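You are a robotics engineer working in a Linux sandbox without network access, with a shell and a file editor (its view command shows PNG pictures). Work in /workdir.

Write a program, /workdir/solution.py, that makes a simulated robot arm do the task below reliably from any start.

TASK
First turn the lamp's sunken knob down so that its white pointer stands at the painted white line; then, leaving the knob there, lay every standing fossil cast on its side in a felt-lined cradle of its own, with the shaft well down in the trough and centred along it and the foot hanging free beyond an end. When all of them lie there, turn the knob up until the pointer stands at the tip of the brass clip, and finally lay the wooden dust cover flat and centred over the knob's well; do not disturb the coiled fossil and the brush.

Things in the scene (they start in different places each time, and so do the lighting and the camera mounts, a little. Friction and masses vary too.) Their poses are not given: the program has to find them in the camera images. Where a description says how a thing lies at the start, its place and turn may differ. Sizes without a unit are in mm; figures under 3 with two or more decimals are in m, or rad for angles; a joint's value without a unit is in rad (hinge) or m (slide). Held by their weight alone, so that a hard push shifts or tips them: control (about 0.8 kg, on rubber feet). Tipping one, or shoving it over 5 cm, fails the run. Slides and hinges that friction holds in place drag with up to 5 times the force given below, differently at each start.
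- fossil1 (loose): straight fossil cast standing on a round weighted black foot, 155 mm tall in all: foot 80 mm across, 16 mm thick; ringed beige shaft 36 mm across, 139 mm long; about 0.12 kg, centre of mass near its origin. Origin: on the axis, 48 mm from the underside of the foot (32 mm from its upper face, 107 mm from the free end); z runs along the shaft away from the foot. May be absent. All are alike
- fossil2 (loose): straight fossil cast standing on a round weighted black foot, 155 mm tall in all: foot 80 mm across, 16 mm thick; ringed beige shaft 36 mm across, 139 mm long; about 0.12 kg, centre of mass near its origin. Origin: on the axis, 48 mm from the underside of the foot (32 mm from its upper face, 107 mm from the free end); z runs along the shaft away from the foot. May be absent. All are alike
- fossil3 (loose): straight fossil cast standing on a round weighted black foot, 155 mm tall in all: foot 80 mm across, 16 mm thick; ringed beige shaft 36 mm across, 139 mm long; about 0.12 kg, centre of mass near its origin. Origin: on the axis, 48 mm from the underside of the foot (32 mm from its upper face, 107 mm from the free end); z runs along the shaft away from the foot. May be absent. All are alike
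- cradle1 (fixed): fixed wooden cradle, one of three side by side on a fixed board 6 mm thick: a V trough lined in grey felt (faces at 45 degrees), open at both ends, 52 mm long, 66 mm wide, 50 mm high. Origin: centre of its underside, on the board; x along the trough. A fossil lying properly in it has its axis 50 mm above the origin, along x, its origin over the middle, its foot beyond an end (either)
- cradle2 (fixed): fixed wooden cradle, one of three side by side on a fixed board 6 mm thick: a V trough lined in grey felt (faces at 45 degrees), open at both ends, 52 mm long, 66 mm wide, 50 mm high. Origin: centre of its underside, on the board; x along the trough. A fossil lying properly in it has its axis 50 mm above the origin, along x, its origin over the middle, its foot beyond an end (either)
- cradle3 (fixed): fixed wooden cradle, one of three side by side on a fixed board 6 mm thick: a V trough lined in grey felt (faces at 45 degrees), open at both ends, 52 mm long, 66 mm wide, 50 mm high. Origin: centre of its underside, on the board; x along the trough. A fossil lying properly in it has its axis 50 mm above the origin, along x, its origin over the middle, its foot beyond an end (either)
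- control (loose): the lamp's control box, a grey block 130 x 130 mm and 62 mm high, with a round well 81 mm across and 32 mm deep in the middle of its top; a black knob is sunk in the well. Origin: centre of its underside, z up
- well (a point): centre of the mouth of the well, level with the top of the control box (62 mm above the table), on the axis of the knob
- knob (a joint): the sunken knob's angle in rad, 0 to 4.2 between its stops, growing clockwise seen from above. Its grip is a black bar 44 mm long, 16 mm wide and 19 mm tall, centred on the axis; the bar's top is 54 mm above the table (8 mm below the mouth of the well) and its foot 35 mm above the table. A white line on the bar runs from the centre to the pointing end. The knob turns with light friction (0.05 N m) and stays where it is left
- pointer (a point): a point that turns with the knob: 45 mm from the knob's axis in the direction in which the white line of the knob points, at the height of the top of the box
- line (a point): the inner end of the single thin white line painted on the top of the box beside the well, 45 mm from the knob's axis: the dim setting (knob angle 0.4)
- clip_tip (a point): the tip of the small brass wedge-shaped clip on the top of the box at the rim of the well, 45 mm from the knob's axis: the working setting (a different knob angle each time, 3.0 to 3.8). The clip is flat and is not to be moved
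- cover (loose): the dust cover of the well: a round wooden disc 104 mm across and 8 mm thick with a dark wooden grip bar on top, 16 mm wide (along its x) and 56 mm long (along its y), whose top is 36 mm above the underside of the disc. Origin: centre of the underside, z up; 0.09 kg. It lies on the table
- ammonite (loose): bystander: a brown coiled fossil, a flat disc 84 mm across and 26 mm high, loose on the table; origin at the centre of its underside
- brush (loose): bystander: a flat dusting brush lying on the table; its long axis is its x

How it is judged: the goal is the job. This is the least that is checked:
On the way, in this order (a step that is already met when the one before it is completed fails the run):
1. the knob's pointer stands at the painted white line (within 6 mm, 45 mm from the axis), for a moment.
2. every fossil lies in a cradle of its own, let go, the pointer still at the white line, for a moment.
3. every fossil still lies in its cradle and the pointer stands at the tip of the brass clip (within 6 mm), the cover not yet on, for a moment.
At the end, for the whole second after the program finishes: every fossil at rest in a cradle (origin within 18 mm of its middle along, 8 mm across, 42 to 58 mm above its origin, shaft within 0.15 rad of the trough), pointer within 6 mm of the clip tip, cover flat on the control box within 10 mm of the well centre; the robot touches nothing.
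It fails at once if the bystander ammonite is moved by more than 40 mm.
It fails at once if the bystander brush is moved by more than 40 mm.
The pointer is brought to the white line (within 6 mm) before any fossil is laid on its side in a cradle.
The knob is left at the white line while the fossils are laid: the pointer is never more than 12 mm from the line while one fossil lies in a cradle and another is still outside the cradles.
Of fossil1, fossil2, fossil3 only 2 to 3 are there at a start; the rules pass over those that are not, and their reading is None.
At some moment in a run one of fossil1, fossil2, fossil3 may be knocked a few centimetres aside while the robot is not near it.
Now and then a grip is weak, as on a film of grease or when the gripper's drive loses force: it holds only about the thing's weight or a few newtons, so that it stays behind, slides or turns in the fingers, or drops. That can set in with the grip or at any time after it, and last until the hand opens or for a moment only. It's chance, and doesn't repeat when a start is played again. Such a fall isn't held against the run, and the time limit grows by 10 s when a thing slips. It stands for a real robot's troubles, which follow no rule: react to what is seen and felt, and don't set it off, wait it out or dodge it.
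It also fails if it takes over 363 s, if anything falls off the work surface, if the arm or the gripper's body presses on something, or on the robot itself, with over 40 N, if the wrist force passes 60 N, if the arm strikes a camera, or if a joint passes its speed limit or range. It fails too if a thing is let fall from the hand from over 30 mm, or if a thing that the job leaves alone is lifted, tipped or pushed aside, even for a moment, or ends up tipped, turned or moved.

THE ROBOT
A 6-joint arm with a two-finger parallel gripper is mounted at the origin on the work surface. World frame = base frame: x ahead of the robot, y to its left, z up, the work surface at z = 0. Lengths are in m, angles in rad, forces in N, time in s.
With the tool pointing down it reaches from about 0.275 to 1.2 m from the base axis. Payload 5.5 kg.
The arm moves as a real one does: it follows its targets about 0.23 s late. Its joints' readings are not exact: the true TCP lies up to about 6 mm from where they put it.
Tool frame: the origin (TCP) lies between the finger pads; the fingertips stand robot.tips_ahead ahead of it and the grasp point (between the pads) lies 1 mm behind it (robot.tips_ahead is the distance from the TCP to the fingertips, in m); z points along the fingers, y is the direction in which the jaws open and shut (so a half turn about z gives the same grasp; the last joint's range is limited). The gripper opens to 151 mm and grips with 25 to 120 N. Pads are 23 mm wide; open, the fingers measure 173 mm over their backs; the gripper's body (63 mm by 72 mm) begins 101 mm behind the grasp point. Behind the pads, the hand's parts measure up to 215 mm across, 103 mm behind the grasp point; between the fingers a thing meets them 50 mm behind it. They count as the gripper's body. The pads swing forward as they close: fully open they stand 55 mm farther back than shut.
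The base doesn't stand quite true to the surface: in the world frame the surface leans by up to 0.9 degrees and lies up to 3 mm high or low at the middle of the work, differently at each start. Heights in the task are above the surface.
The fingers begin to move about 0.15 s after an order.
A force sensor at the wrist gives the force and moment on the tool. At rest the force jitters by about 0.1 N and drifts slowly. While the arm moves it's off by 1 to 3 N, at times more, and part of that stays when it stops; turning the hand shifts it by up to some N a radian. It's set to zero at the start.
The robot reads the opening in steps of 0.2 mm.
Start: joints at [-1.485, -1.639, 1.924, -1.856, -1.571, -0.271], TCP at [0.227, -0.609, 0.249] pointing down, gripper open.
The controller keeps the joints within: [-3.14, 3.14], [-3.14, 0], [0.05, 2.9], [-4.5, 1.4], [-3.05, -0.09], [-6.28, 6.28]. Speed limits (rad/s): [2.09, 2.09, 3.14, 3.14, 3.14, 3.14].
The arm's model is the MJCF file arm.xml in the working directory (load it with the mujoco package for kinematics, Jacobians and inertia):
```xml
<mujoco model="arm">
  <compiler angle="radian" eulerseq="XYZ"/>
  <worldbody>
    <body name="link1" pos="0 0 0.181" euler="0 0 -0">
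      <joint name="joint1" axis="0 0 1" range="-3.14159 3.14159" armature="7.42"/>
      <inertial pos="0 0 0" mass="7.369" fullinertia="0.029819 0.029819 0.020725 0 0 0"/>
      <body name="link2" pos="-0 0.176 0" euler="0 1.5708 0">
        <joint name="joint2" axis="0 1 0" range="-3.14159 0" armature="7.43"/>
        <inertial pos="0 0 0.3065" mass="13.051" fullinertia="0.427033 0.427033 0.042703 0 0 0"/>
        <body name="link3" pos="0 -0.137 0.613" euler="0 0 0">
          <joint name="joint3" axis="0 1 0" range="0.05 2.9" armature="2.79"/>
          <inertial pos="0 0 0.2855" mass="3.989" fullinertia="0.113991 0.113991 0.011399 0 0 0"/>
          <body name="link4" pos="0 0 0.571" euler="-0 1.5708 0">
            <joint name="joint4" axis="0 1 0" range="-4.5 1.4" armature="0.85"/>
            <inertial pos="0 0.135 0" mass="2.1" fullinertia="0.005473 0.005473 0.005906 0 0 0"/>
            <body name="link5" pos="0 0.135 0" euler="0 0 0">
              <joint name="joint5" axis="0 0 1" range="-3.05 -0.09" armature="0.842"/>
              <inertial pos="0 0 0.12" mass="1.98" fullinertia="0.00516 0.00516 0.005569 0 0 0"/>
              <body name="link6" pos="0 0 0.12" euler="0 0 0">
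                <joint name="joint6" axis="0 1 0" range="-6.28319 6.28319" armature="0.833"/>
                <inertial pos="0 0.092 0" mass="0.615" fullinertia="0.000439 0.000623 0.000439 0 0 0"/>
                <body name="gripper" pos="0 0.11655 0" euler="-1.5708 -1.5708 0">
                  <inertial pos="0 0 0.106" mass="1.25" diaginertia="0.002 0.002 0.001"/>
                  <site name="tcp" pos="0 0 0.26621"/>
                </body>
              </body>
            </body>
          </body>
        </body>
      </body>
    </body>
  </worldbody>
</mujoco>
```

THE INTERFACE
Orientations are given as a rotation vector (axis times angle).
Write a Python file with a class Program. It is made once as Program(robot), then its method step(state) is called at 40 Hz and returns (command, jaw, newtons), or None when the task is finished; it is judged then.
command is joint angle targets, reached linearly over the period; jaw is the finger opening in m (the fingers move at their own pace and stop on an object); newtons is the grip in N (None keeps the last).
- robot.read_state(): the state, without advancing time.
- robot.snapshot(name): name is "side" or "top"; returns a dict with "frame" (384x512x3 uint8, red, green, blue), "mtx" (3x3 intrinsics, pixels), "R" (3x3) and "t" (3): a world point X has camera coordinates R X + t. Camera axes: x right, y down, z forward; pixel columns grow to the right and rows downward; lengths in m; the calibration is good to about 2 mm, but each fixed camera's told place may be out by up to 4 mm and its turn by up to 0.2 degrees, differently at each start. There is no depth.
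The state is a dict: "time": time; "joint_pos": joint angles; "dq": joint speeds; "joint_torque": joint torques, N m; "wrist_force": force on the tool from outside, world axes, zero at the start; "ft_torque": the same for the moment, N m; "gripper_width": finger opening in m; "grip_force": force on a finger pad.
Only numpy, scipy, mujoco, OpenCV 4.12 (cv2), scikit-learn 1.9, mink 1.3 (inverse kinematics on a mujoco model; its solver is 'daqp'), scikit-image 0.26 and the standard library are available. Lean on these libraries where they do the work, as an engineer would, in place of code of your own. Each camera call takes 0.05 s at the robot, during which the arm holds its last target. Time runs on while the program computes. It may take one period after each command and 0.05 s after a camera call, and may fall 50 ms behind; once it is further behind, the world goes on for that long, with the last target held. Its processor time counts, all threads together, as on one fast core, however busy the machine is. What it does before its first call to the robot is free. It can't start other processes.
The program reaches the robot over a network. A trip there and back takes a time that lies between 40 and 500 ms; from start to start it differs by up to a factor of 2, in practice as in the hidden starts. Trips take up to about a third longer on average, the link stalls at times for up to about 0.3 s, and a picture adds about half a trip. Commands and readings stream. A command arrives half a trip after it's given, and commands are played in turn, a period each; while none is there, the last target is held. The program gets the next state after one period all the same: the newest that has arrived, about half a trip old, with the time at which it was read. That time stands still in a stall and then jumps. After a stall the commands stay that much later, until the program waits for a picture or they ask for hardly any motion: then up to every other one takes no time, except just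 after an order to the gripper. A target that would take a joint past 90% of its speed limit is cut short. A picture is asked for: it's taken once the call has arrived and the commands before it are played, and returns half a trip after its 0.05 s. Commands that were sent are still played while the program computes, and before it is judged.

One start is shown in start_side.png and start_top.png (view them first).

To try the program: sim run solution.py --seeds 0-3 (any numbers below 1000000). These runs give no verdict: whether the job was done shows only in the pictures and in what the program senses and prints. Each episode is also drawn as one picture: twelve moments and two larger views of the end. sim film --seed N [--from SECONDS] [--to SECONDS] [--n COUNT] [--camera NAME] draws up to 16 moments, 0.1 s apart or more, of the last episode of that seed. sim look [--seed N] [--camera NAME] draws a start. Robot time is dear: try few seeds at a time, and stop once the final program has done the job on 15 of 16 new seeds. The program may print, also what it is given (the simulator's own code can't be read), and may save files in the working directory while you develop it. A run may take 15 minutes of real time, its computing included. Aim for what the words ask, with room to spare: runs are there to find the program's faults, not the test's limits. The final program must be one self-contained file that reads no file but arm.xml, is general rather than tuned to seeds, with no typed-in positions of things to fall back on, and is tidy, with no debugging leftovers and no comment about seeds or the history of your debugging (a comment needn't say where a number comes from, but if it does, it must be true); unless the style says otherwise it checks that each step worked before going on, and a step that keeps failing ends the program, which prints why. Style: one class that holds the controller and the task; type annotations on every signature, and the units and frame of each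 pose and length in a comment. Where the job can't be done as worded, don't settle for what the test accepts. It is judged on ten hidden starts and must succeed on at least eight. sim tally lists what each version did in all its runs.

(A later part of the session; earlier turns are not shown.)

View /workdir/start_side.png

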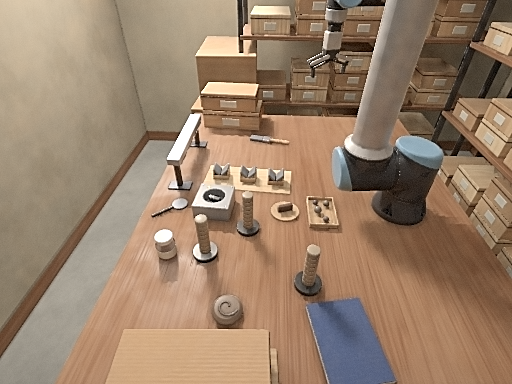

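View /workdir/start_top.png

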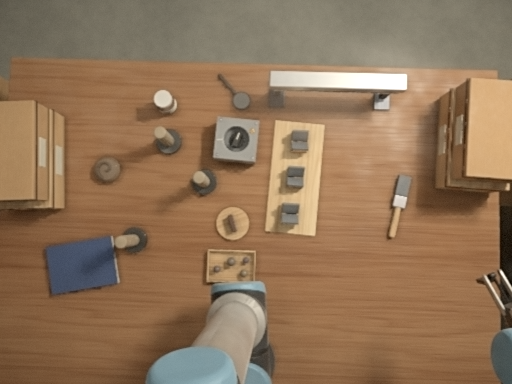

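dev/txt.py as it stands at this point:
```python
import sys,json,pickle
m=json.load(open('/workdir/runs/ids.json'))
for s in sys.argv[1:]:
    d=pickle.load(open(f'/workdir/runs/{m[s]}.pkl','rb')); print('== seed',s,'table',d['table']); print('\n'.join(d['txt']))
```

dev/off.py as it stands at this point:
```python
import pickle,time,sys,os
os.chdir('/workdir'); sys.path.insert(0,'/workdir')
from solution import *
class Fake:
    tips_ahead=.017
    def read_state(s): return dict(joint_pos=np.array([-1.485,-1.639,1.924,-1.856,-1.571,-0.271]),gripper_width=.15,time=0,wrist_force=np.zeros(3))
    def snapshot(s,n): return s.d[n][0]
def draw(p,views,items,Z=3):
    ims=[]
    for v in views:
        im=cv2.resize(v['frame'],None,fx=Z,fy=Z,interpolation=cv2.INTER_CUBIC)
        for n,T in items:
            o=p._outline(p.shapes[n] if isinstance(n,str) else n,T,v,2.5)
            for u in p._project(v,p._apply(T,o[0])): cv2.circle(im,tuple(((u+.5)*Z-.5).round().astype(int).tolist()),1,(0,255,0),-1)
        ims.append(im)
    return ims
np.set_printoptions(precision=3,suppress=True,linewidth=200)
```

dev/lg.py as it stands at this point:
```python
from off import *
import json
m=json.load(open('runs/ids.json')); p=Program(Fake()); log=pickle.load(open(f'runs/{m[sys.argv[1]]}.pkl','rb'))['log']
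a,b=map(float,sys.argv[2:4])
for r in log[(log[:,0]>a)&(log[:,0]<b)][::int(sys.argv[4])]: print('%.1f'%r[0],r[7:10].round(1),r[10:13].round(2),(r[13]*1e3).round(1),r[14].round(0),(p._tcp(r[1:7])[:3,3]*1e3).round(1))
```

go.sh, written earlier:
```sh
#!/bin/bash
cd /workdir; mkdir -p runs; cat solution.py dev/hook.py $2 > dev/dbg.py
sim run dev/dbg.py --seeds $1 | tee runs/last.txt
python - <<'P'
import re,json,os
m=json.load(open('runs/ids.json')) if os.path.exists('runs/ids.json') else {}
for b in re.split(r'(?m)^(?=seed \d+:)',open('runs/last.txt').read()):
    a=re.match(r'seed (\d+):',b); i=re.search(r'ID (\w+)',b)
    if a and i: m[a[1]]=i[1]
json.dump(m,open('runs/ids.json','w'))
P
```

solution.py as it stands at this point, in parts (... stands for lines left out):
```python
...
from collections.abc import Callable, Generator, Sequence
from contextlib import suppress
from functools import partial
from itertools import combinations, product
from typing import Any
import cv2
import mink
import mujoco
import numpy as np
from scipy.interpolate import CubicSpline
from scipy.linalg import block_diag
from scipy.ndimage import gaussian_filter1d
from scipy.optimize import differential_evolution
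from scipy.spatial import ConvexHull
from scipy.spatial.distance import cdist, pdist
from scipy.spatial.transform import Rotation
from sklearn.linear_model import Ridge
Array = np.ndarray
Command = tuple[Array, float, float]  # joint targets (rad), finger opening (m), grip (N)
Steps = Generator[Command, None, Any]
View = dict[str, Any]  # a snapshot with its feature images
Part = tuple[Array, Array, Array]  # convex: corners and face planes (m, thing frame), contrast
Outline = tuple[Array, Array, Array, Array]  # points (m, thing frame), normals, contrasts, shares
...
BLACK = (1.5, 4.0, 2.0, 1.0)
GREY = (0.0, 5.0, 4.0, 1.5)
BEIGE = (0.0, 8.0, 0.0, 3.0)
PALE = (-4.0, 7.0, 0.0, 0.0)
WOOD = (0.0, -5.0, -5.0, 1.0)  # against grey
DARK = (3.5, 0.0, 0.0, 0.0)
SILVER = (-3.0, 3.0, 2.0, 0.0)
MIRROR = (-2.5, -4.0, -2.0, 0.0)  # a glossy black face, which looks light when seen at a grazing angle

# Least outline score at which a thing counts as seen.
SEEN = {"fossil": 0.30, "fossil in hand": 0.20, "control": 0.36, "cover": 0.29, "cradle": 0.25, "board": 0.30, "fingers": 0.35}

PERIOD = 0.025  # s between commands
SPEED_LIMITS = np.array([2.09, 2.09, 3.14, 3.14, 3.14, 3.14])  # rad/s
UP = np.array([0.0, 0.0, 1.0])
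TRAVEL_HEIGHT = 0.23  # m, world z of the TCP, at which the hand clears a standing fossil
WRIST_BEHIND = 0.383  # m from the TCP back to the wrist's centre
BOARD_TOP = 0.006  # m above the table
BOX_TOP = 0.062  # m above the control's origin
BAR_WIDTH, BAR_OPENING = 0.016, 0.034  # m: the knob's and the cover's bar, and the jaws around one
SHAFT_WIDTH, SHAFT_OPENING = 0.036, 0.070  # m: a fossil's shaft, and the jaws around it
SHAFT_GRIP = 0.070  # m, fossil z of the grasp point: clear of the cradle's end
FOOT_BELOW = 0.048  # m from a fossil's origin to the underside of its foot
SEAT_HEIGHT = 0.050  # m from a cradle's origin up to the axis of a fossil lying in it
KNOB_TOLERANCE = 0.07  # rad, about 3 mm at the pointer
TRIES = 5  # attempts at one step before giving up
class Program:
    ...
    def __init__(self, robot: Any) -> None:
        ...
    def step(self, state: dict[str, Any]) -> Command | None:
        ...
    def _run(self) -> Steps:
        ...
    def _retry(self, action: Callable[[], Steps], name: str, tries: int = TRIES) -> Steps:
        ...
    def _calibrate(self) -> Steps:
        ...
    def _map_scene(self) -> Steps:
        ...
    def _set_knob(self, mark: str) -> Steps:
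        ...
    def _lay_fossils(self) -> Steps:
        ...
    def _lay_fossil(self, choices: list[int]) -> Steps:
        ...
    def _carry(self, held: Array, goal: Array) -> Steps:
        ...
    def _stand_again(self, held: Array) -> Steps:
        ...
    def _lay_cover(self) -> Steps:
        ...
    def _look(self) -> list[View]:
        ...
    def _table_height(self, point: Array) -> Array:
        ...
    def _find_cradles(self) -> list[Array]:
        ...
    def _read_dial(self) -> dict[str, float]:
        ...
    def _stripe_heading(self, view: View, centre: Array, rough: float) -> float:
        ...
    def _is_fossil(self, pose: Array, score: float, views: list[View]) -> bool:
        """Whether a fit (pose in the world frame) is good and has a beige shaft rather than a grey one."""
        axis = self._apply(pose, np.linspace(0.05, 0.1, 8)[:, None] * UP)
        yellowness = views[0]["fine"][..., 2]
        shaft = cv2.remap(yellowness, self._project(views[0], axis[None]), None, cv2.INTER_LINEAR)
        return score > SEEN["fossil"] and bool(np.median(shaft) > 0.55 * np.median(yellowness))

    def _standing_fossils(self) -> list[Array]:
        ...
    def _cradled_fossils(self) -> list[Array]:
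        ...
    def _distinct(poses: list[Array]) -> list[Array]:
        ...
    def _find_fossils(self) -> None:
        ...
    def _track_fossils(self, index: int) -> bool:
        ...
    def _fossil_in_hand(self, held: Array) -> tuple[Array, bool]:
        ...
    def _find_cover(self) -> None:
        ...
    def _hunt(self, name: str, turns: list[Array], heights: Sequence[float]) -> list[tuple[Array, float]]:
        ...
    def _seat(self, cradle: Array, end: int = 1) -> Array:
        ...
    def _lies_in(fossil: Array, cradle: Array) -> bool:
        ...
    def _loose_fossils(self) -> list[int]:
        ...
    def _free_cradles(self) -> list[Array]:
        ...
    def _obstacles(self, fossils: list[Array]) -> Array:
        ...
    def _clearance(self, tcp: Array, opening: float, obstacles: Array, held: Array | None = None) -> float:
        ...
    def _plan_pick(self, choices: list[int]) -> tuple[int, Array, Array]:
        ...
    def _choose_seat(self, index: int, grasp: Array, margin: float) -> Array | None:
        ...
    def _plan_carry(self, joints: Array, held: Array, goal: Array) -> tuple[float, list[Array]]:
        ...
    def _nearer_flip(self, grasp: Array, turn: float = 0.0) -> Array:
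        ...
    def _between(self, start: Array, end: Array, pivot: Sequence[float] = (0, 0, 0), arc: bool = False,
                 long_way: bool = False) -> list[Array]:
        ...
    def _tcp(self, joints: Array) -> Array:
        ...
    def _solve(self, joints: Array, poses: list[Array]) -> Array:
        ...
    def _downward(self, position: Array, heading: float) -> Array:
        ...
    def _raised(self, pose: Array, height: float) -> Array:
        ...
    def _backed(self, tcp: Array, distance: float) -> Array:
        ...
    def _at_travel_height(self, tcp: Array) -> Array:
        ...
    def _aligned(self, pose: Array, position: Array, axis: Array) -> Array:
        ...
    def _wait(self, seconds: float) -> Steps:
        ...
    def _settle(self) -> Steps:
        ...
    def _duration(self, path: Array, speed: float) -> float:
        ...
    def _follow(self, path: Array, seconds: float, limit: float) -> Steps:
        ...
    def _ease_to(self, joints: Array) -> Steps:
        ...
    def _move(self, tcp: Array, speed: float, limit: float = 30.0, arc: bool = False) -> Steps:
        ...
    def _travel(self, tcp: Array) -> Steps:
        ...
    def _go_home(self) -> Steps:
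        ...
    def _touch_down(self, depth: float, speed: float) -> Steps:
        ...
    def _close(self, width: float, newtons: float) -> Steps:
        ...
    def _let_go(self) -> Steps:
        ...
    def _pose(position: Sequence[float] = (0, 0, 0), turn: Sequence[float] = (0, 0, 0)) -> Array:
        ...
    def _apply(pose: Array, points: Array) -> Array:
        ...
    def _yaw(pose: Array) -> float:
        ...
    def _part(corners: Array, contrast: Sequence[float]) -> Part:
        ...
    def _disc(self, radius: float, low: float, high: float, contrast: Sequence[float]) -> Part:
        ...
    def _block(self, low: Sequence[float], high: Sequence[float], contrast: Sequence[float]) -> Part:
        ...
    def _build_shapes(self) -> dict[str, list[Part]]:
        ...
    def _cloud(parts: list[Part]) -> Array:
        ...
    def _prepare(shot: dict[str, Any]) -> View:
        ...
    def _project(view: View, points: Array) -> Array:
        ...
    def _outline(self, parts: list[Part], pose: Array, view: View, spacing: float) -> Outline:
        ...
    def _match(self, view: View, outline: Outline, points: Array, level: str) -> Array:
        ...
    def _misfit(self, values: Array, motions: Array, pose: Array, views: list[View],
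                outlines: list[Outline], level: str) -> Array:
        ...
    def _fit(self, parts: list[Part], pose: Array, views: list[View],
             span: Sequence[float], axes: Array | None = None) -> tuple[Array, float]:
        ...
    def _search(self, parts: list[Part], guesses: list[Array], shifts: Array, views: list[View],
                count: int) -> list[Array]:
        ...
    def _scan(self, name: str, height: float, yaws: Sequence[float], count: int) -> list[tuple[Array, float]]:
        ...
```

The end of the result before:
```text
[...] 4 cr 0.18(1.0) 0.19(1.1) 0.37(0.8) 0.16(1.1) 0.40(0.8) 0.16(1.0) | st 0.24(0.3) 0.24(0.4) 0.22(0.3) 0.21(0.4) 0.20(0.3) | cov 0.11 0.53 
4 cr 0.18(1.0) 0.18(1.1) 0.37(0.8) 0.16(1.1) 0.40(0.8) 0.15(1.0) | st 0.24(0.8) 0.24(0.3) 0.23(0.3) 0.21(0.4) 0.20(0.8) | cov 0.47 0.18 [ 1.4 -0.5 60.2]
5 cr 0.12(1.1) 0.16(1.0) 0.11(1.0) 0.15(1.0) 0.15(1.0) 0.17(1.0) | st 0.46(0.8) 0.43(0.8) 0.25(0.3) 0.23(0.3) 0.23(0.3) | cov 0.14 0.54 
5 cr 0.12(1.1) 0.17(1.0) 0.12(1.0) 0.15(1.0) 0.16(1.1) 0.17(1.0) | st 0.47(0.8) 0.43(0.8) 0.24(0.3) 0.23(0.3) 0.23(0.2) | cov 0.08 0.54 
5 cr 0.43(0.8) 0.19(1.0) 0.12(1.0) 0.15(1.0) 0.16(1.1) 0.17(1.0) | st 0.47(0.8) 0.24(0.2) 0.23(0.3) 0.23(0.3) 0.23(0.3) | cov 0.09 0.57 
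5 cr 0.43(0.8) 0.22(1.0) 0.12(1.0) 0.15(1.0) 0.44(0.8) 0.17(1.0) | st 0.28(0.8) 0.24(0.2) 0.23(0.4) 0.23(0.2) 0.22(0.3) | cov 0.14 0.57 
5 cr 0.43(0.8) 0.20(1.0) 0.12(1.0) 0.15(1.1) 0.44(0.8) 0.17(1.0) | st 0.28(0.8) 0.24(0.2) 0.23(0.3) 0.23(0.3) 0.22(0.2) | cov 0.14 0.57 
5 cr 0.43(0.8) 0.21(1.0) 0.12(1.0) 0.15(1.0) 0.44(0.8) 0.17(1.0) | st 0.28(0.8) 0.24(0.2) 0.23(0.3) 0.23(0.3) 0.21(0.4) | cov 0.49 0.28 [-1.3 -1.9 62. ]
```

```bash
cd /workdir; python - <<'E'
s=open('solution.py').read()
s=s.replace("0.55 * np.median(yellowness)","0.5 * np.median(yellowness)").replace('SEEN = {"fossil": 0.30,','SEEN = {"fossil": 0.29,')
open('solution.py','w').write(s)
E
cat > dev/exp3.py <<'E'
_B2=Program
class Program(_B2):
    n=0; done=False
    def _run(s):
        yield from s._calibrate(); yield from s._map_scene()
        try: yield from s._retry(s._one,'one')
        except RuntimeError as e: print(e)
    def _one(s):
        s._find_fossils(); L=s._loose_fossils()
        if len(L)<len(s.stands): return
        L.sort(key=lambda i:s.fossils[i][1,3]); yield from s._lay_fossil(L[:1]); yield from s._go_home(); s._find_fossils()
    def _follow(s,path,seconds,limit):
        if s.gripped and not s.done and seconds>2.2:
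            s.done=True; f={0:.45,1:.6,2:.75,3:.9}[int(s.id,16)%4]; print('drop at',f)
            for k,c in enumerate(super()._follow(path,seconds,limit)):
                yield (c[0],.05,c[2]) if 0<k*PERIOD-f*seconds<.6 else c
        else: yield from super()._follow(path,seconds,limit)
E
dev/go.sh 6-11 dev/exp3.py; python dev/txt.py 6 7 8 9 10 11 | grep -vE "look|_track|_calib|fit _cradled"
```

```text
seed 6: ran (60.13 s, 16.9 s of it while the program computed)
  peaks (forces smoothed over 0.04 s; joint_speed as a share of its limit): {'wrist_N': 8.83, 'joint_speed': 0.5}
  printed:
    ID 6eb2f5
    drop at 0.6
    37 s, one: the thing slipped out of the fingers
    42 s, one: no fossil can be reached
    50 s, one: no fossil can be reached
    50 s, one: no fossil can be reached
    one failed 4 times
seed 7: ran (74.85 s, 10.36 s of it while the program computed)
  peaks (forces smoothed over 0.04 s; joint_speed as a share of its limit): {'wrist_N': 12.5, 'joint_speed': 0.45}
  printed:
    ID ca5e79
    drop at 0.6
    37 s, one: the thing slipped out of the fingers
seed 8: stopped at 10.72 s: the program stopped with an error, or used up its computing time (10.72 s, 1.18 s of it while the program computed)
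  peaks (forces smoothed over 0.04 s; joint_speed as a share of its limit): {'wrist_N': 1.41, 'joint_speed': 0.43}
  printed:
    Traceback (most recent call last):
      File "/workdir/dev/dbg.py", line 973, in step
        try: c=super().step(st)
               ~~~~~~~~~~~~^^^^
      File "/workdir/dev/dbg.py", line 97, in step
        return next(self.steps, None)
      File "/workdir/dev/dbg.py", line 1010, in _run
        yield from s._calibrate(); yield from s._map_scene()
        ^^^^^^^^^^^^^^^^^^^^^^^^^
      File "/workdir/dev/dbg.py", line 151, in _calibrate
        raise RuntimeError("the fingers are not to be seen")
    RuntimeError: the fingers are not to be seen
    ID 309536
seed 9: ran (43.92 s, 6.2 s of it while the program computed)
  peaks (forces smoothed over 0.04 s; joint_speed as a share of its limit): {'wrist_N': 12.4, 'joint_speed': 0.44}
  printed:
    ID cb133b
    drop at 0.9
    36 s, one: the thing slipped out of the fingers
seed 10: ran (65.18 s, 7.11 s of it while the program computed)
  peaks (forces smoothed over 0.04 s; joint_speed as a share of its limit): {'wrist_N': 9.73, 'joint_speed': 0.49}
  printed:
    ID ce9c4b
    30 s, one: the fingers closed to 35 mm with 22 N
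    drop at 0.9
    57 s, one: the thing slipped out of the fingers
seed 11: stopped at 10.18 s: the program stopped with an error, or used up its computing time (10.18 s, 1.2 s of it while the program computed)
  peaks (forces smoothed over 0.04 s; joint_speed as a share of its limit): {'wrist_N': 2.09, 'joint_speed': 0.43}
  printed:
    Traceback (most recent call last):
      File "/workdir/dev/dbg.py", line 973, in step
        try: c=super().step(st)
               ~~~~~~~~~~~~^^^^
      File "/workdir/dev/dbg.py", line 97, in step
        return next(self.steps, None)
      File "/workdir/dev/dbg.py", line 1010, in _run
        yield from s._calibrate(); yield from s._map_scene()
        ^^^^^^^^^^^^^^^^^^^^^^^^^
      File "/workdir/dev/dbg.py", line 151, in _calibrate
        raise RuntimeError("the fingers are not to be seen")
    RuntimeError: the fingers are not to be seen
    ID e7a05f
seed 6 drawn, picture: /workdir/pics/film_53_6.png
seed 7 drawn, picture: /workdir/pics/film_53_7.png
seed 8 drawn, picture: /workdir/pics/film_53_8.png
seed 9 drawn, picture: /workdir/pics/film_53_9.png
seed 10 drawn, picture: /workdir/pics/film_53_10.png
seed 11 drawn, picture: /workdir/pics/film_53_11.png
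6 run
== seed 6 table [-0.01092867 -0.00483971  0.00609791]
15.2 fossil [0.671 0.189 0.046] [0. 0. 1.]
15.2 fossil [0.437 0.383 0.048] [0. 0. 1.]
31.5 closed 32.9 mm 80 N dF [-1.6 -0.4  7.7]
41.7   fit _hunt [ 0.658 -0.258  0.033] d [-0.   4.3 -1. ] dz [0.106 0.034 0.005] sc 0.37
41.7   fit _hunt [ 0.635 -0.246  0.02 ] d [  1.4 -15.8 -14.1] dz [-0.133  0.067 -0.085] sc 0.26
41.7   fit _hunt [ 0.659 -0.258  0.033] d [-4.9 14.1 -1.4] dz [0.096 0.029 0.014] sc 0.37
41.7   fit _hunt [ 0.627 -0.288  0.061] d [-5.3  8.4 11.1] dz [ 0.034 -0.014  0.063] sc 0.28
41.7   fit _hunt [0.77  0.245 0.118] d [ -8.2 -15.   10.7] dz [0.008 0.223 0.067] sc 0.26
41.7 fossil [0.437 0.383 0.048] [0. 0. 1.]
41.7 fossil [ 0.659 -0.258  0.033] [ 0.351 -0.925 -0.145]
50.0   fit _hunt [ 0.659 -0.258  0.032] d [ 1.4  3.7 -2.6] dz [0.1   0.029 0.02 ] sc 0.38
50.0   fit _hunt [ 0.638 -0.245  0.02 ] d [  4.2 -15.5 -14.4] dz [-0.094  0.083 -0.114] sc 0.28
50.0   fit _hunt [ 0.659 -0.259  0.034] d [-4.7 13.4 -0.7] dz [0.093 0.028 0.011] sc 0.38
50.0   fit _hunt [ 0.627 -0.285  0.064] d [-4.6 10.9 13.5] dz [ 0.029 -0.005  0.045] sc 0.29
50.0   fit _hunt [0.77  0.245 0.119] d [ -8.  -15.   11.8] dz [0.006 0.248 0.076] sc 0.26
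50.0 fossil [0.437 0.383 0.048] [0. 0. 1.]
50.0 fossil [ 0.659 -0.258  0.032] [ 0.355 -0.924 -0.139]
50.0   fit _hunt [ 0.659 -0.258  0.032] d [ 1.3  4.  -2.1] dz [0.093 0.027 0.016] sc 0.37
50.0   fit _hunt [ 0.638 -0.245  0.02 ] d [  4.5 -15.5 -14.5] dz [-0.096  0.083 -0.113] sc 0.27
50.0   fit _hunt [ 0.66  -0.257  0.034] d [-4.1 14.7 -0.6] dz [0.083 0.026 0.002] sc 0.38
50.0   fit _hunt [ 0.627 -0.286  0.063] d [-5.  10.2 13.2] dz [ 0.031 -0.004  0.046] sc 0.29
50.0   fit _hunt [0.769 0.246 0.114] d [ -9.1 -14.3   6.9] dz [0.031 0.226 0.117] sc 0.26
50.0 fossil [0.437 0.384 0.049] [0. 0. 1.]
50.0 fossil [ 0.66  -0.257  0.034] [ 0.339 -0.928 -0.156]
== seed 7 table [ 0.00169603  0.00635892 -0.00064797]
16.1 fossil [0.314 0.298 0.049] [0. 0. 1.]
16.1 fossil [0.592 0.254 0.052] [0. 0. 1.]
31.3 closed 32.7 mm 81 N dF [-0.5 -1.1  7. ]
41.8   fit _hunt [ 0.659 -0.22   0.033] d [3.2 3.6 0.1] dz [-0.039 -0.045  0.042] sc 0.42
41.8   fit _hunt [ 0.612 -0.159  0.047] d [-3.6  0.8 -2.6] dz [0.034 0.019 0.019] sc 0.28
41.8   fit _hunt [ 0.66  -0.221  0.031] d [-0.2  0.6 -1.4] dz [-0.035 -0.043  0.056] sc 0.41
41.8   fit _hunt [ 0.692 -0.263  0.049] d [-0.  -1.2 -0.2] dz [ 0.013 -0.005 -0.   ] sc 0.26
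41.8 fossil [0.314 0.298 0.05 ] [0. 0. 1.]
41.8 fossil [ 0.659 -0.22   0.033] [ 0.659 -0.743 -0.116]
55.5 closed 32.0 mm 81 N dF [0.5 0.1 6.2]
60.1   fit _fossil_in_hand [ 0.588 -0.303  0.102] d [-0.4 -4.1  2.6] dz [0. 0. 0.] sc 0.25
60.1   fit _fossil_in_hand [ 0.59  -0.311  0.1  ] d [-0.4 -2.2  2.2] dz [-0.002  0.01   0.056] sc 0.31
65.6 touch after 0.1 mm, peak 2.5 end 2.5
72.0 fossil [ 0.587 -0.285  0.055] [ 0.218 -0.976 -0.014] IN [15.5 -1.4 50.9] [-1.    -0.026 -0.014]
72.0 fossil [0.314 0.298 0.049] [0. 0. 1.]
== seed 8 table [0. 0. 0.]
== seed 9 table [-0.01152372 -0.00528749  0.00536444]
14.3 fossil [0.639 0.3   0.045] [0. 0. 1.]
14.3 fossil [0.529 0.323 0.046] [0. 0. 1.]
14.3 fossil [0.42  0.285 0.048] [0. 0. 1.]
28.8 closed 32.7 mm 80 N dF [-1.6 -1.4 11.2]
41.4 fossil [ 0.633 -0.253  0.053] [ 0.029 -1.     0.001] IN [ 7.4 -0.6 46. ] [-1.    -0.014  0.001]
41.4 fossil [0.639 0.299 0.044] [0. 0. 1.]
41.4 fossil [0.529 0.323 0.046] [0. 0. 1.]
== seed 10 table [-0.00586285  0.00526823  0.00315205]
14.8 fossil [0.646 0.235 0.048] [0. 0. 1.]
14.8 fossil [0.434 0.237 0.05 ] [0. 0. 1.]
14.8 fossil [0.49  0.423 0.051] [0. 0. 1.]
37.4 fossil [0.65  0.235 0.048] [0. 0. 1.]
37.4 fossil [0.434 0.237 0.05 ] [0. 0. 1.]
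37.4 fossil [0.535 0.414 0.051] [0. 0. 1.]
48.5 closed 32.9 mm 80 N dF [-2.  -0.5  8.8]
62.6 fossil [ 0.665 -0.257  0.053] [-0.18  -0.984 -0.009] IN [ 2.4  1.5 47.8] [-1.    -0.004 -0.009]
62.6 fossil [0.434 0.237 0.051] [0. 0. 1.]
62.6 fossil [0.536 0.415 0.051] [0. 0. 1.]
== seed 11 table [0. 0. 0.]
```

```bash
cd /workdir; cat > dev/lk.py <<'E'
from off import *
import json
m=json.load(open('runs/ids.json')); cols=[]
for a in sys.argv[1:]:
    s,k=a.split(':'); i=m[s]
    if k=='-1':
        d=pickle.load(open(f'runs/{i}.pkl','rb')); k=[t for t in d['txt'] if ' look ' in t][-1].split()[2]
    t,sd=pickle.load(open(f'runs/{i}_{k}.pkl','rb'))
    cols.append(np.vstack([cv2.resize(t['frame'][70:270,120:440],(640,400),interpolation=cv2.INTER_CUBIC),cv2.resize(sd['frame'][110:290,130:370],(640,480),interpolation=cv2.INTER_CUBIC)]))
while len(cols)%3: cols.append(cols[0]*0)
cv2.imwrite('pics/t.png',np.vstack([np.hstack(cols[i:i+3]) for i in range(0,len(cols),3)])[...,::-1])
E
python dev/txt.py 7 | grep look; python dev/lk.py 8:1 8:3 11:2 6:-1 7:6 7:7
```

View /workdir/pics/t.png

```text
0.0 look 0 _go_home
7.0 look 1 _calibrate
8.8 look 2 _calibrate
10.5 look 3 _calibrate
16.1 look 4 _go_home
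24.2 look 5 _track_fossils
41.8 look 6 _go_home
60.1 look 7 _fossil_in_hand
72.0 look 8 _go_home
```

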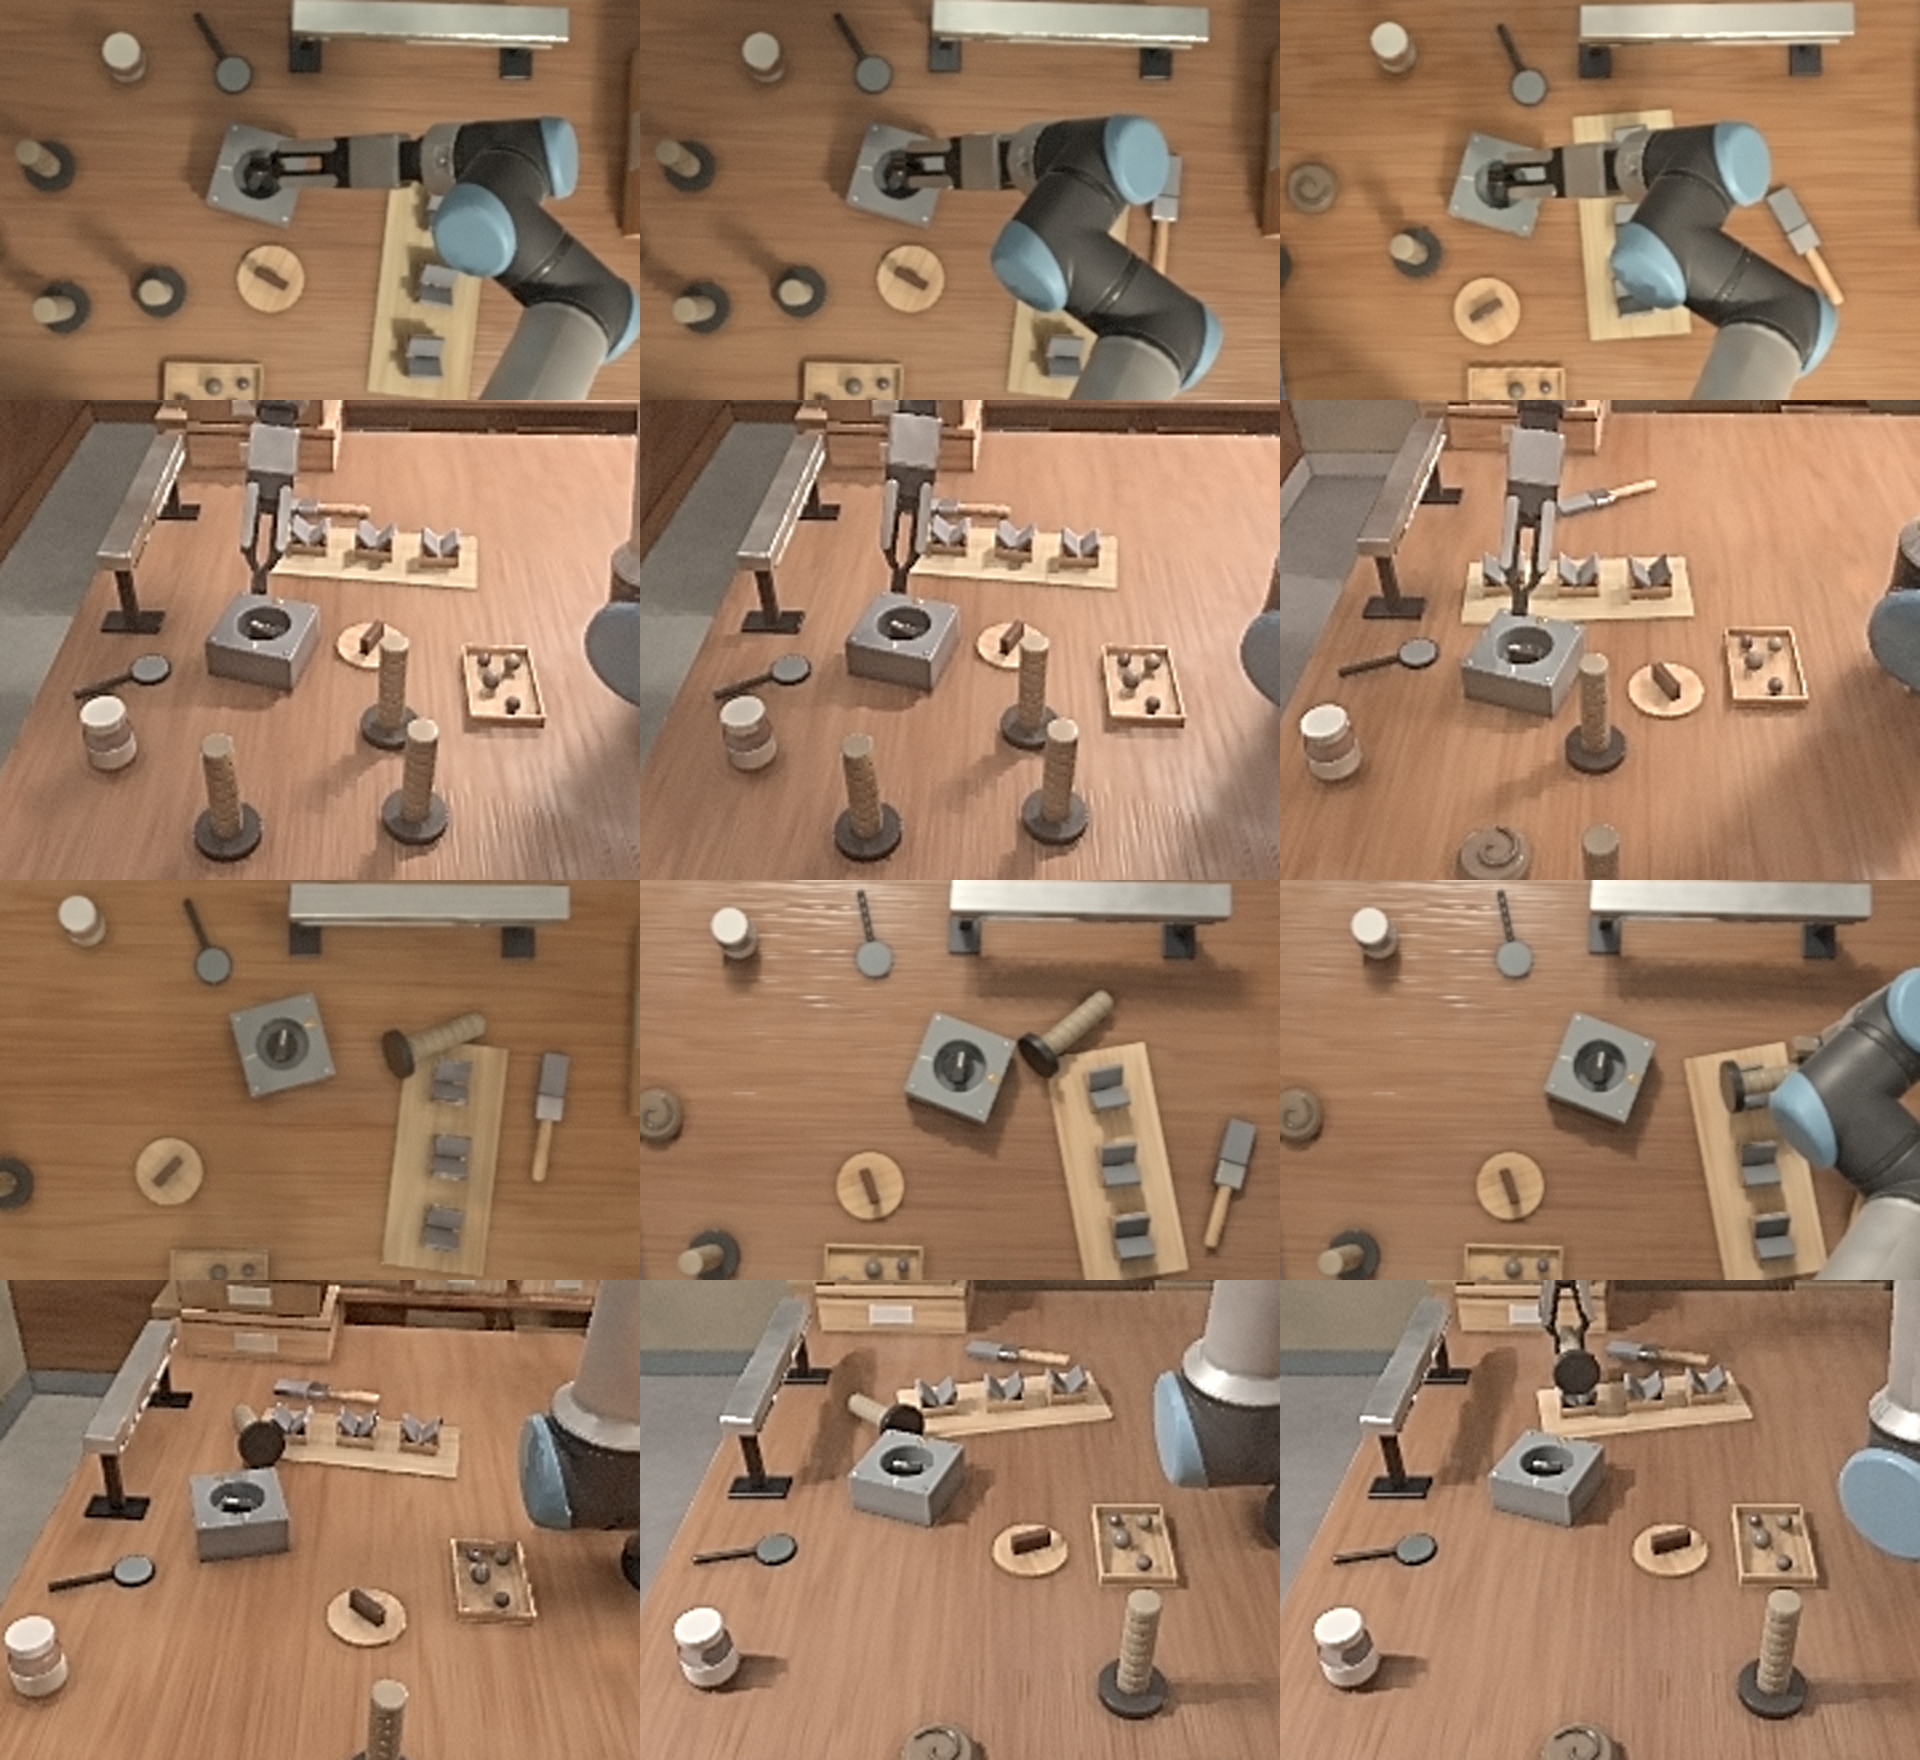

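```bash
cd /workdir; python dev/lg.py 10 27 30.5 6; cat > dev/t19.py <<'E'
from off import *
import json,multiprocessing as mp
m=json.load(open('runs/ids.json'))
def one(s):
    p=Program(Fake()); i=m[s]; d=pickle.load(open(f'runs/{i}.pkl','rb')); log=d['log']; out=[]
    L=p.shapes['fingers']; re=lambda C:[(a,b,np.array(C)) for a,b,_ in L]
    body=lambda C:[p._block((.018,-.032,-.222),(.020,.032,-.159),C)]
    var=[L,re((-2,6,4,0)),re((-1.5,6,4,1.5)),re((-2,5,3,2))+body((-2,5,3,2))]
    cal=[(int(t.split()[2]),log[min(len(log)-1,np.searchsorted(log[:,0],float(t.split()[0])-.05)),15:21]) for t in d['txt'] if 'look' in t and '_calibrate' in t][:3]
    for c in(0,1):
        o=[]
        for parts in var:
            r=[]
            for k,q in cal:
                v=p._prepare(pickle.load(open(f'runs/{i}_{k}.pkl','rb'))[c]); T=p._tcp(q); F,sc=p._fit(parts,T,[v],(.018,.026,0,0,0,0)); r.append([*((F-T)[:2,3]*1e3),sc])
            r=np.array(r); o.append('%5.1f %5.1f ±%4.1f %4.1f %.2f'%(*np.median(r[:,:2],0),*np.ptp(r[:,:2],axis=0),r[:,2].min()))
        out.append('%2s %d '%(s,c)+' | '.join(o))
    return '\n'.join(out)
for l in mp.Pool(4).map(one,[s for s in m if s not in('8','11')]): print(l)
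E
OMP_NUM_THREADS=1 python dev/t19.py; ls runs | grep -E "309536|e7a05f"; python - <<'E'
import pickle
print(pickle.load(open('/workdir/runs/309536.pkl','rb'))['txt'],pickle.load(open('/workdir/runs/e7a05f.pkl','rb'))['txt'])
E
```

```text
27.0 [0.5 1.3 1.7] [-2.62  0.5  -0.02] 69.9 0.0 [643.  215.6 131.7]
27.2 [0.7 1.6 1.9] [-2.62  0.51 -0.01] 69.9 0.0 [643.4 218.1 129.9]
27.3 [0.6 1.6 1.6] [-2.63  0.5  -0.  ] 69.9 0.0 [644.  221.3 127.6]
27.5 [0.7 1.7 1.8] [-2.64  0.5  -0.02] 69.9 0.0 [644.7 225.2 124.8]
27.6 [0.5 1.5 1.7] [-2.63  0.51 -0.02] 69.9 0.0 [645.3 228.7 122.4]
27.8 [0.5 1.5 1.6] [-2.62  0.52 -0.01] 69.9 0.0 [645.8 231.7 120.2]
27.9 [0.8 1.7 1.3] [-2.63  0.51 -0.02] 69.9 0.0 [646.4 234.7 118.1]
28.1 [0.6 1.6 1.4] [-2.63  0.51 -0.01] 69.9 0.0 [646.6 236.3 116.9]
28.2 [0.6 1.6 1.7] [-2.64  0.51 -0.01] 69.9 0.0 [646.8 237.  116.4]
28.4 [0.6 1.7 1.5] [-2.64  0.51 -0.02] 69.9 0.0 [646.8 237.2 116.3]
28.5 [0.7 1.7 1.6] [-2.62  0.52 -0.01] 69.9 0.0 [646.8 237.3 116.3]
28.7 [0.7 1.7 1.6] [-2.63  0.5  -0.02] 66.4 0.0 [646.8 237.3 116.2]
28.8 [0.7 1.6 1.6] [-2.63  0.51 -0.01] 60.4 0.0 [646.8 237.3 116.3]
29.0 [0.8 1.6 1.6] [-2.62  0.51 -0.02] 54.4 0.0 [646.8 237.3 116.2]
29.1 [0.8 1.6 1.6] [-2.64  0.51 -0.02] 48.6 0.0 [646.8 237.3 116.2]
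29.3 [0.4 1.7 1.6] [-2.64  0.51 -0.02] 43.2 0.0 [646.8 237.4 116.2]
29.4 [0.6 1.5 1.7] [-2.63  0.52 -0.01] 39.1 0.0 [646.8 237.3 116.2]
29.6 [-1.   0.7  7.8] [-0.84  0.96  0.49] 35.0 27.0 [646.9 237.4 116.4]
29.7 [-1.2  0.9 10.2] [-0.07  1.02  0.57] 32.9 80.0 [647.1 237.4 116.7]
29.9 [0.6 1.7 3.5] [-1.97  0.54 -0.  ] 35.0 24.0 [646.9 237.3 116.4]
30.0 [0.6 1.6 3.6] [-1.95  0.53 -0.  ] 35.0 22.0 [646.9 237.4 116.4]
30.2 [0.7 1.7 3.6] [-1.95  0.53 -0.01] 35.0 22.0 [646.9 237.4 116.4]
30.3 [1.  1.4 1.3] [-2.73  0.48 -0.08] 36.3 0.0 [646.9 237.4 116.3]
30.5 [0.5 1.6 1.6] [-2.63  0.52 -0.01] 41.5 0.0 [646.8 237.3 116.2]
 0 0   6.6   0.9 ± 0.7  1.8 0.51 |   6.4   0.8 ± 0.7  1.6 0.47 |   6.4   0.8 ± 1.0  1.6 0.52 |   7.0  -2.2 ± 0.7  0.1 0.51
 0 1   0.1   2.7 ± 1.1  0.9 0.66 |  -0.3   4.3 ± 1.1  3.1 0.66 |   0.2   2.9 ± 0.7  1.8 0.69 |   0.4   0.1 ± 1.4  2.5 0.66
 1 0  -0.5   7.6 ± 0.3  0.8 0.54 |  -0.5   7.5 ± 0.4  1.2 0.47 |  -0.6   7.4 ± 0.5  1.0 0.53 |  -0.7   3.2 ± 0.6  0.3 0.52
 1 1   1.7  -0.4 ± 1.2  2.7 0.63 |   1.6  -1.0 ± 0.6  1.7 0.63 |   1.7  -1.2 ± 0.9  1.6 0.66 |   1.9  -1.5 ± 0.9  1.8 0.63
 2 0   8.6   0.7 ± 0.7  2.8 0.48 |   8.7   0.4 ± 0.6  0.9 0.43 |   8.6   0.3 ± 1.6  0.9 0.48 |   8.5  -2.1 ± 1.4  1.1 0.49
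 2 1   7.4   3.9 ± 0.8  2.5 0.64 |   7.9   4.2 ± 0.3  4.8 0.65 |   7.8   4.4 ± 0.7  2.6 0.67 |   7.6   2.8 ± 0.6  3.6 0.64
 3 0   3.6  -1.4 ± 1.1  0.4 0.43 |   3.6  -1.3 ± 1.0  0.4 0.38 |   3.5  -1.3 ± 1.0  0.3 0.42 |   4.6  -4.4 ± 0.8  1.4 0.45
 3 1   2.8  -2.6 ± 0.7  2.7 0.61 |   2.9  -3.4 ± 0.9  3.3 0.62 |   2.8  -3.4 ± 0.7  3.1 0.64 |   3.3  -7.7 ± 1.1  3.3 0.59
 4 0  -0.4  -1.6 ± 0.5  1.9 0.30 |  -0.8  -1.7 ±21.5 18.1 0.28 |  -0.9  -1.6 ±21.1 19.1 0.31 |  -0.1  -4.2 ± 0.8  1.8 0.38
 4 1   2.7   2.0 ± 0.6  0.7 0.39 |   2.8   2.3 ± 0.2  1.8 0.43 |   2.9   2.1 ± 0.6  0.4 0.47 |   2.7  -2.0 ± 0.5  3.7 0.47
 5 0   1.3   0.1 ± 0.4  0.6 0.50 |   1.5  -0.1 ± 0.5  0.8 0.43 |   1.2  -0.0 ± 0.8  1.3 0.50 |   1.9  -3.0 ± 0.5  0.8 0.50
 5 1   1.1  -0.3 ± 1.3  5.9 0.60 |   1.6  -5.0 ± 1.3  6.4 0.61 |   1.5  -4.9 ± 1.3  5.7 0.63 |   2.6  -5.3 ± 1.0  2.9 0.63
 6 0   0.9  -1.8 ± 0.9  0.2 0.41 |   1.2  -2.8 ± 0.6  0.9 0.36 |   1.1  -2.5 ± 0.5  0.9 0.42 |   1.1  -5.4 ± 0.8  1.0 0.42
 6 1   2.2  -4.3 ± 0.7  2.3 0.52 |   2.0  -4.5 ± 0.6  1.5 0.56 |   2.3  -5.3 ± 1.0  1.2 0.59 |   2.3 -10.3 ± 1.1  7.1 0.55
 7 0   2.0  -2.5 ± 0.3  0.3 0.42 |   2.0  -2.5 ± 0.6  0.7 0.41 |   2.0  -2.5 ± 0.4  0.4 0.44 |   3.1  -5.9 ± 0.3  0.2 0.46
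 7 1   4.6  -2.1 ± 3.1  4.4 0.56 |   4.9  -4.6 ± 2.0  4.0 0.58 |   4.4  -2.1 ± 1.5  1.6 0.60 |   6.5  -9.5 ± 1.5  7.8 0.55
 9 0   7.8   1.8 ± 0.5  1.0 0.47 |   8.2   1.9 ± 0.5  0.7 0.42 |   7.9   2.0 ± 0.4  0.6 0.47 |   8.2  -1.7 ± 0.6  0.3 0.47
 9 1   3.1  10.3 ± 0.9  0.6 0.60 |   3.2  10.4 ± 0.8  0.6 0.62 |   3.3  10.1 ± 0.8  1.0 0.64 |   3.3   9.2 ± 0.8  2.0 0.63
10 0   2.5  -1.1 ± 0.3  0.4 0.52 |   2.6  -1.4 ± 0.2  0.6 0.45 |   2.4  -1.2 ± 0.4  0.8 0.51 |   2.6  -4.7 ± 0.9  1.0 0.51
10 1   1.3   4.0 ± 0.4  1.7 0.63 |   1.1   4.0 ± 0.5  1.8 0.63 |   1.1   4.7 ± 0.4  1.2 0.66 |   0.9   2.1 ± 0.2  5.2 0.64
309536.pkl
309536_0.pkl
309536_1.pkl
309536_2.pkl
309536_3.pkl
e7a05f.pkl
e7a05f_0.pkl
e7a05f_1.pkl
e7a05f_2.pkl
e7a05f_3.pkl
['0.0 look 0 _go_home', '6.9 look 1 _calibrate', '6.9   fit _calibrate [ 0.636 -0.016  0.131] d [ 2.1 -2.8  0. ] dz [0. 0. 0.] sc 0.35', '6.9   fit _calibrate [ 0.633 -0.023  0.131] d [-0.1 -9.8  0. ] dz [0. 0. 0.] sc 0.48', '8.6 look 2 _calibrate', '8.6   fit _calibrate [ 0.636 -0.015  0.131] d [ 2.8 -2.2  0. ] dz [0. 0. 0.] sc 0.30', '8.6   fit _calibrate [ 0.634 -0.026  0.131] d [  0.8 -12.7   0. ] dz [0. 0. 0.] sc 0.46', '10.2 look 3 _calibrate', '10.2   fit _calibrate [0.638 0.01  0.131] d [ 4.2 23.2  0. ] dz [0. 0. 0.] sc 0.24', '10.2   fit _calibrate [ 0.634 -0.029  0.131] d [  0.7 -16.    0. ] dz [0. 0. 0.] sc 0.38'] ['0.0 look 0 _go_home', '6.7 look 1 _calibrate', '6.7   fit _calibrate [0.622 0.071 0.127] d [-1.7  0.7  0. ] dz [0. 0. 0.] sc 0.45', '6.7   fit _calibrate [0.629 0.065 0.127] d [ 5.8 -4.6  0. ] dz [0. 0. 0.] sc 0.53', '8.2 look 2 _calibrate', '8.2   fit _calibrate [0.622 0.069 0.127] d [-1.6 -1.3  0. ] dz [0. 0. 0.] sc 0.31', '8.2   fit _calibrate [0.629 0.066 0.127] d [ 5.4 -3.9  0. ] dz [0. 0. 0.] sc 0.48', '9.8 look 3 _calibrate', '9.8   fit _calibrate [0.622 0.071 0.127] d [-0.8  0.7  0. ] dz [0. 0. 0.] sc 0.24', '9.8   fit _calibrate [0.629 0.06  0.127] d [ 5.9 -9.6  0. ] dz [0. 0. 0.] sc 0.32']
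```

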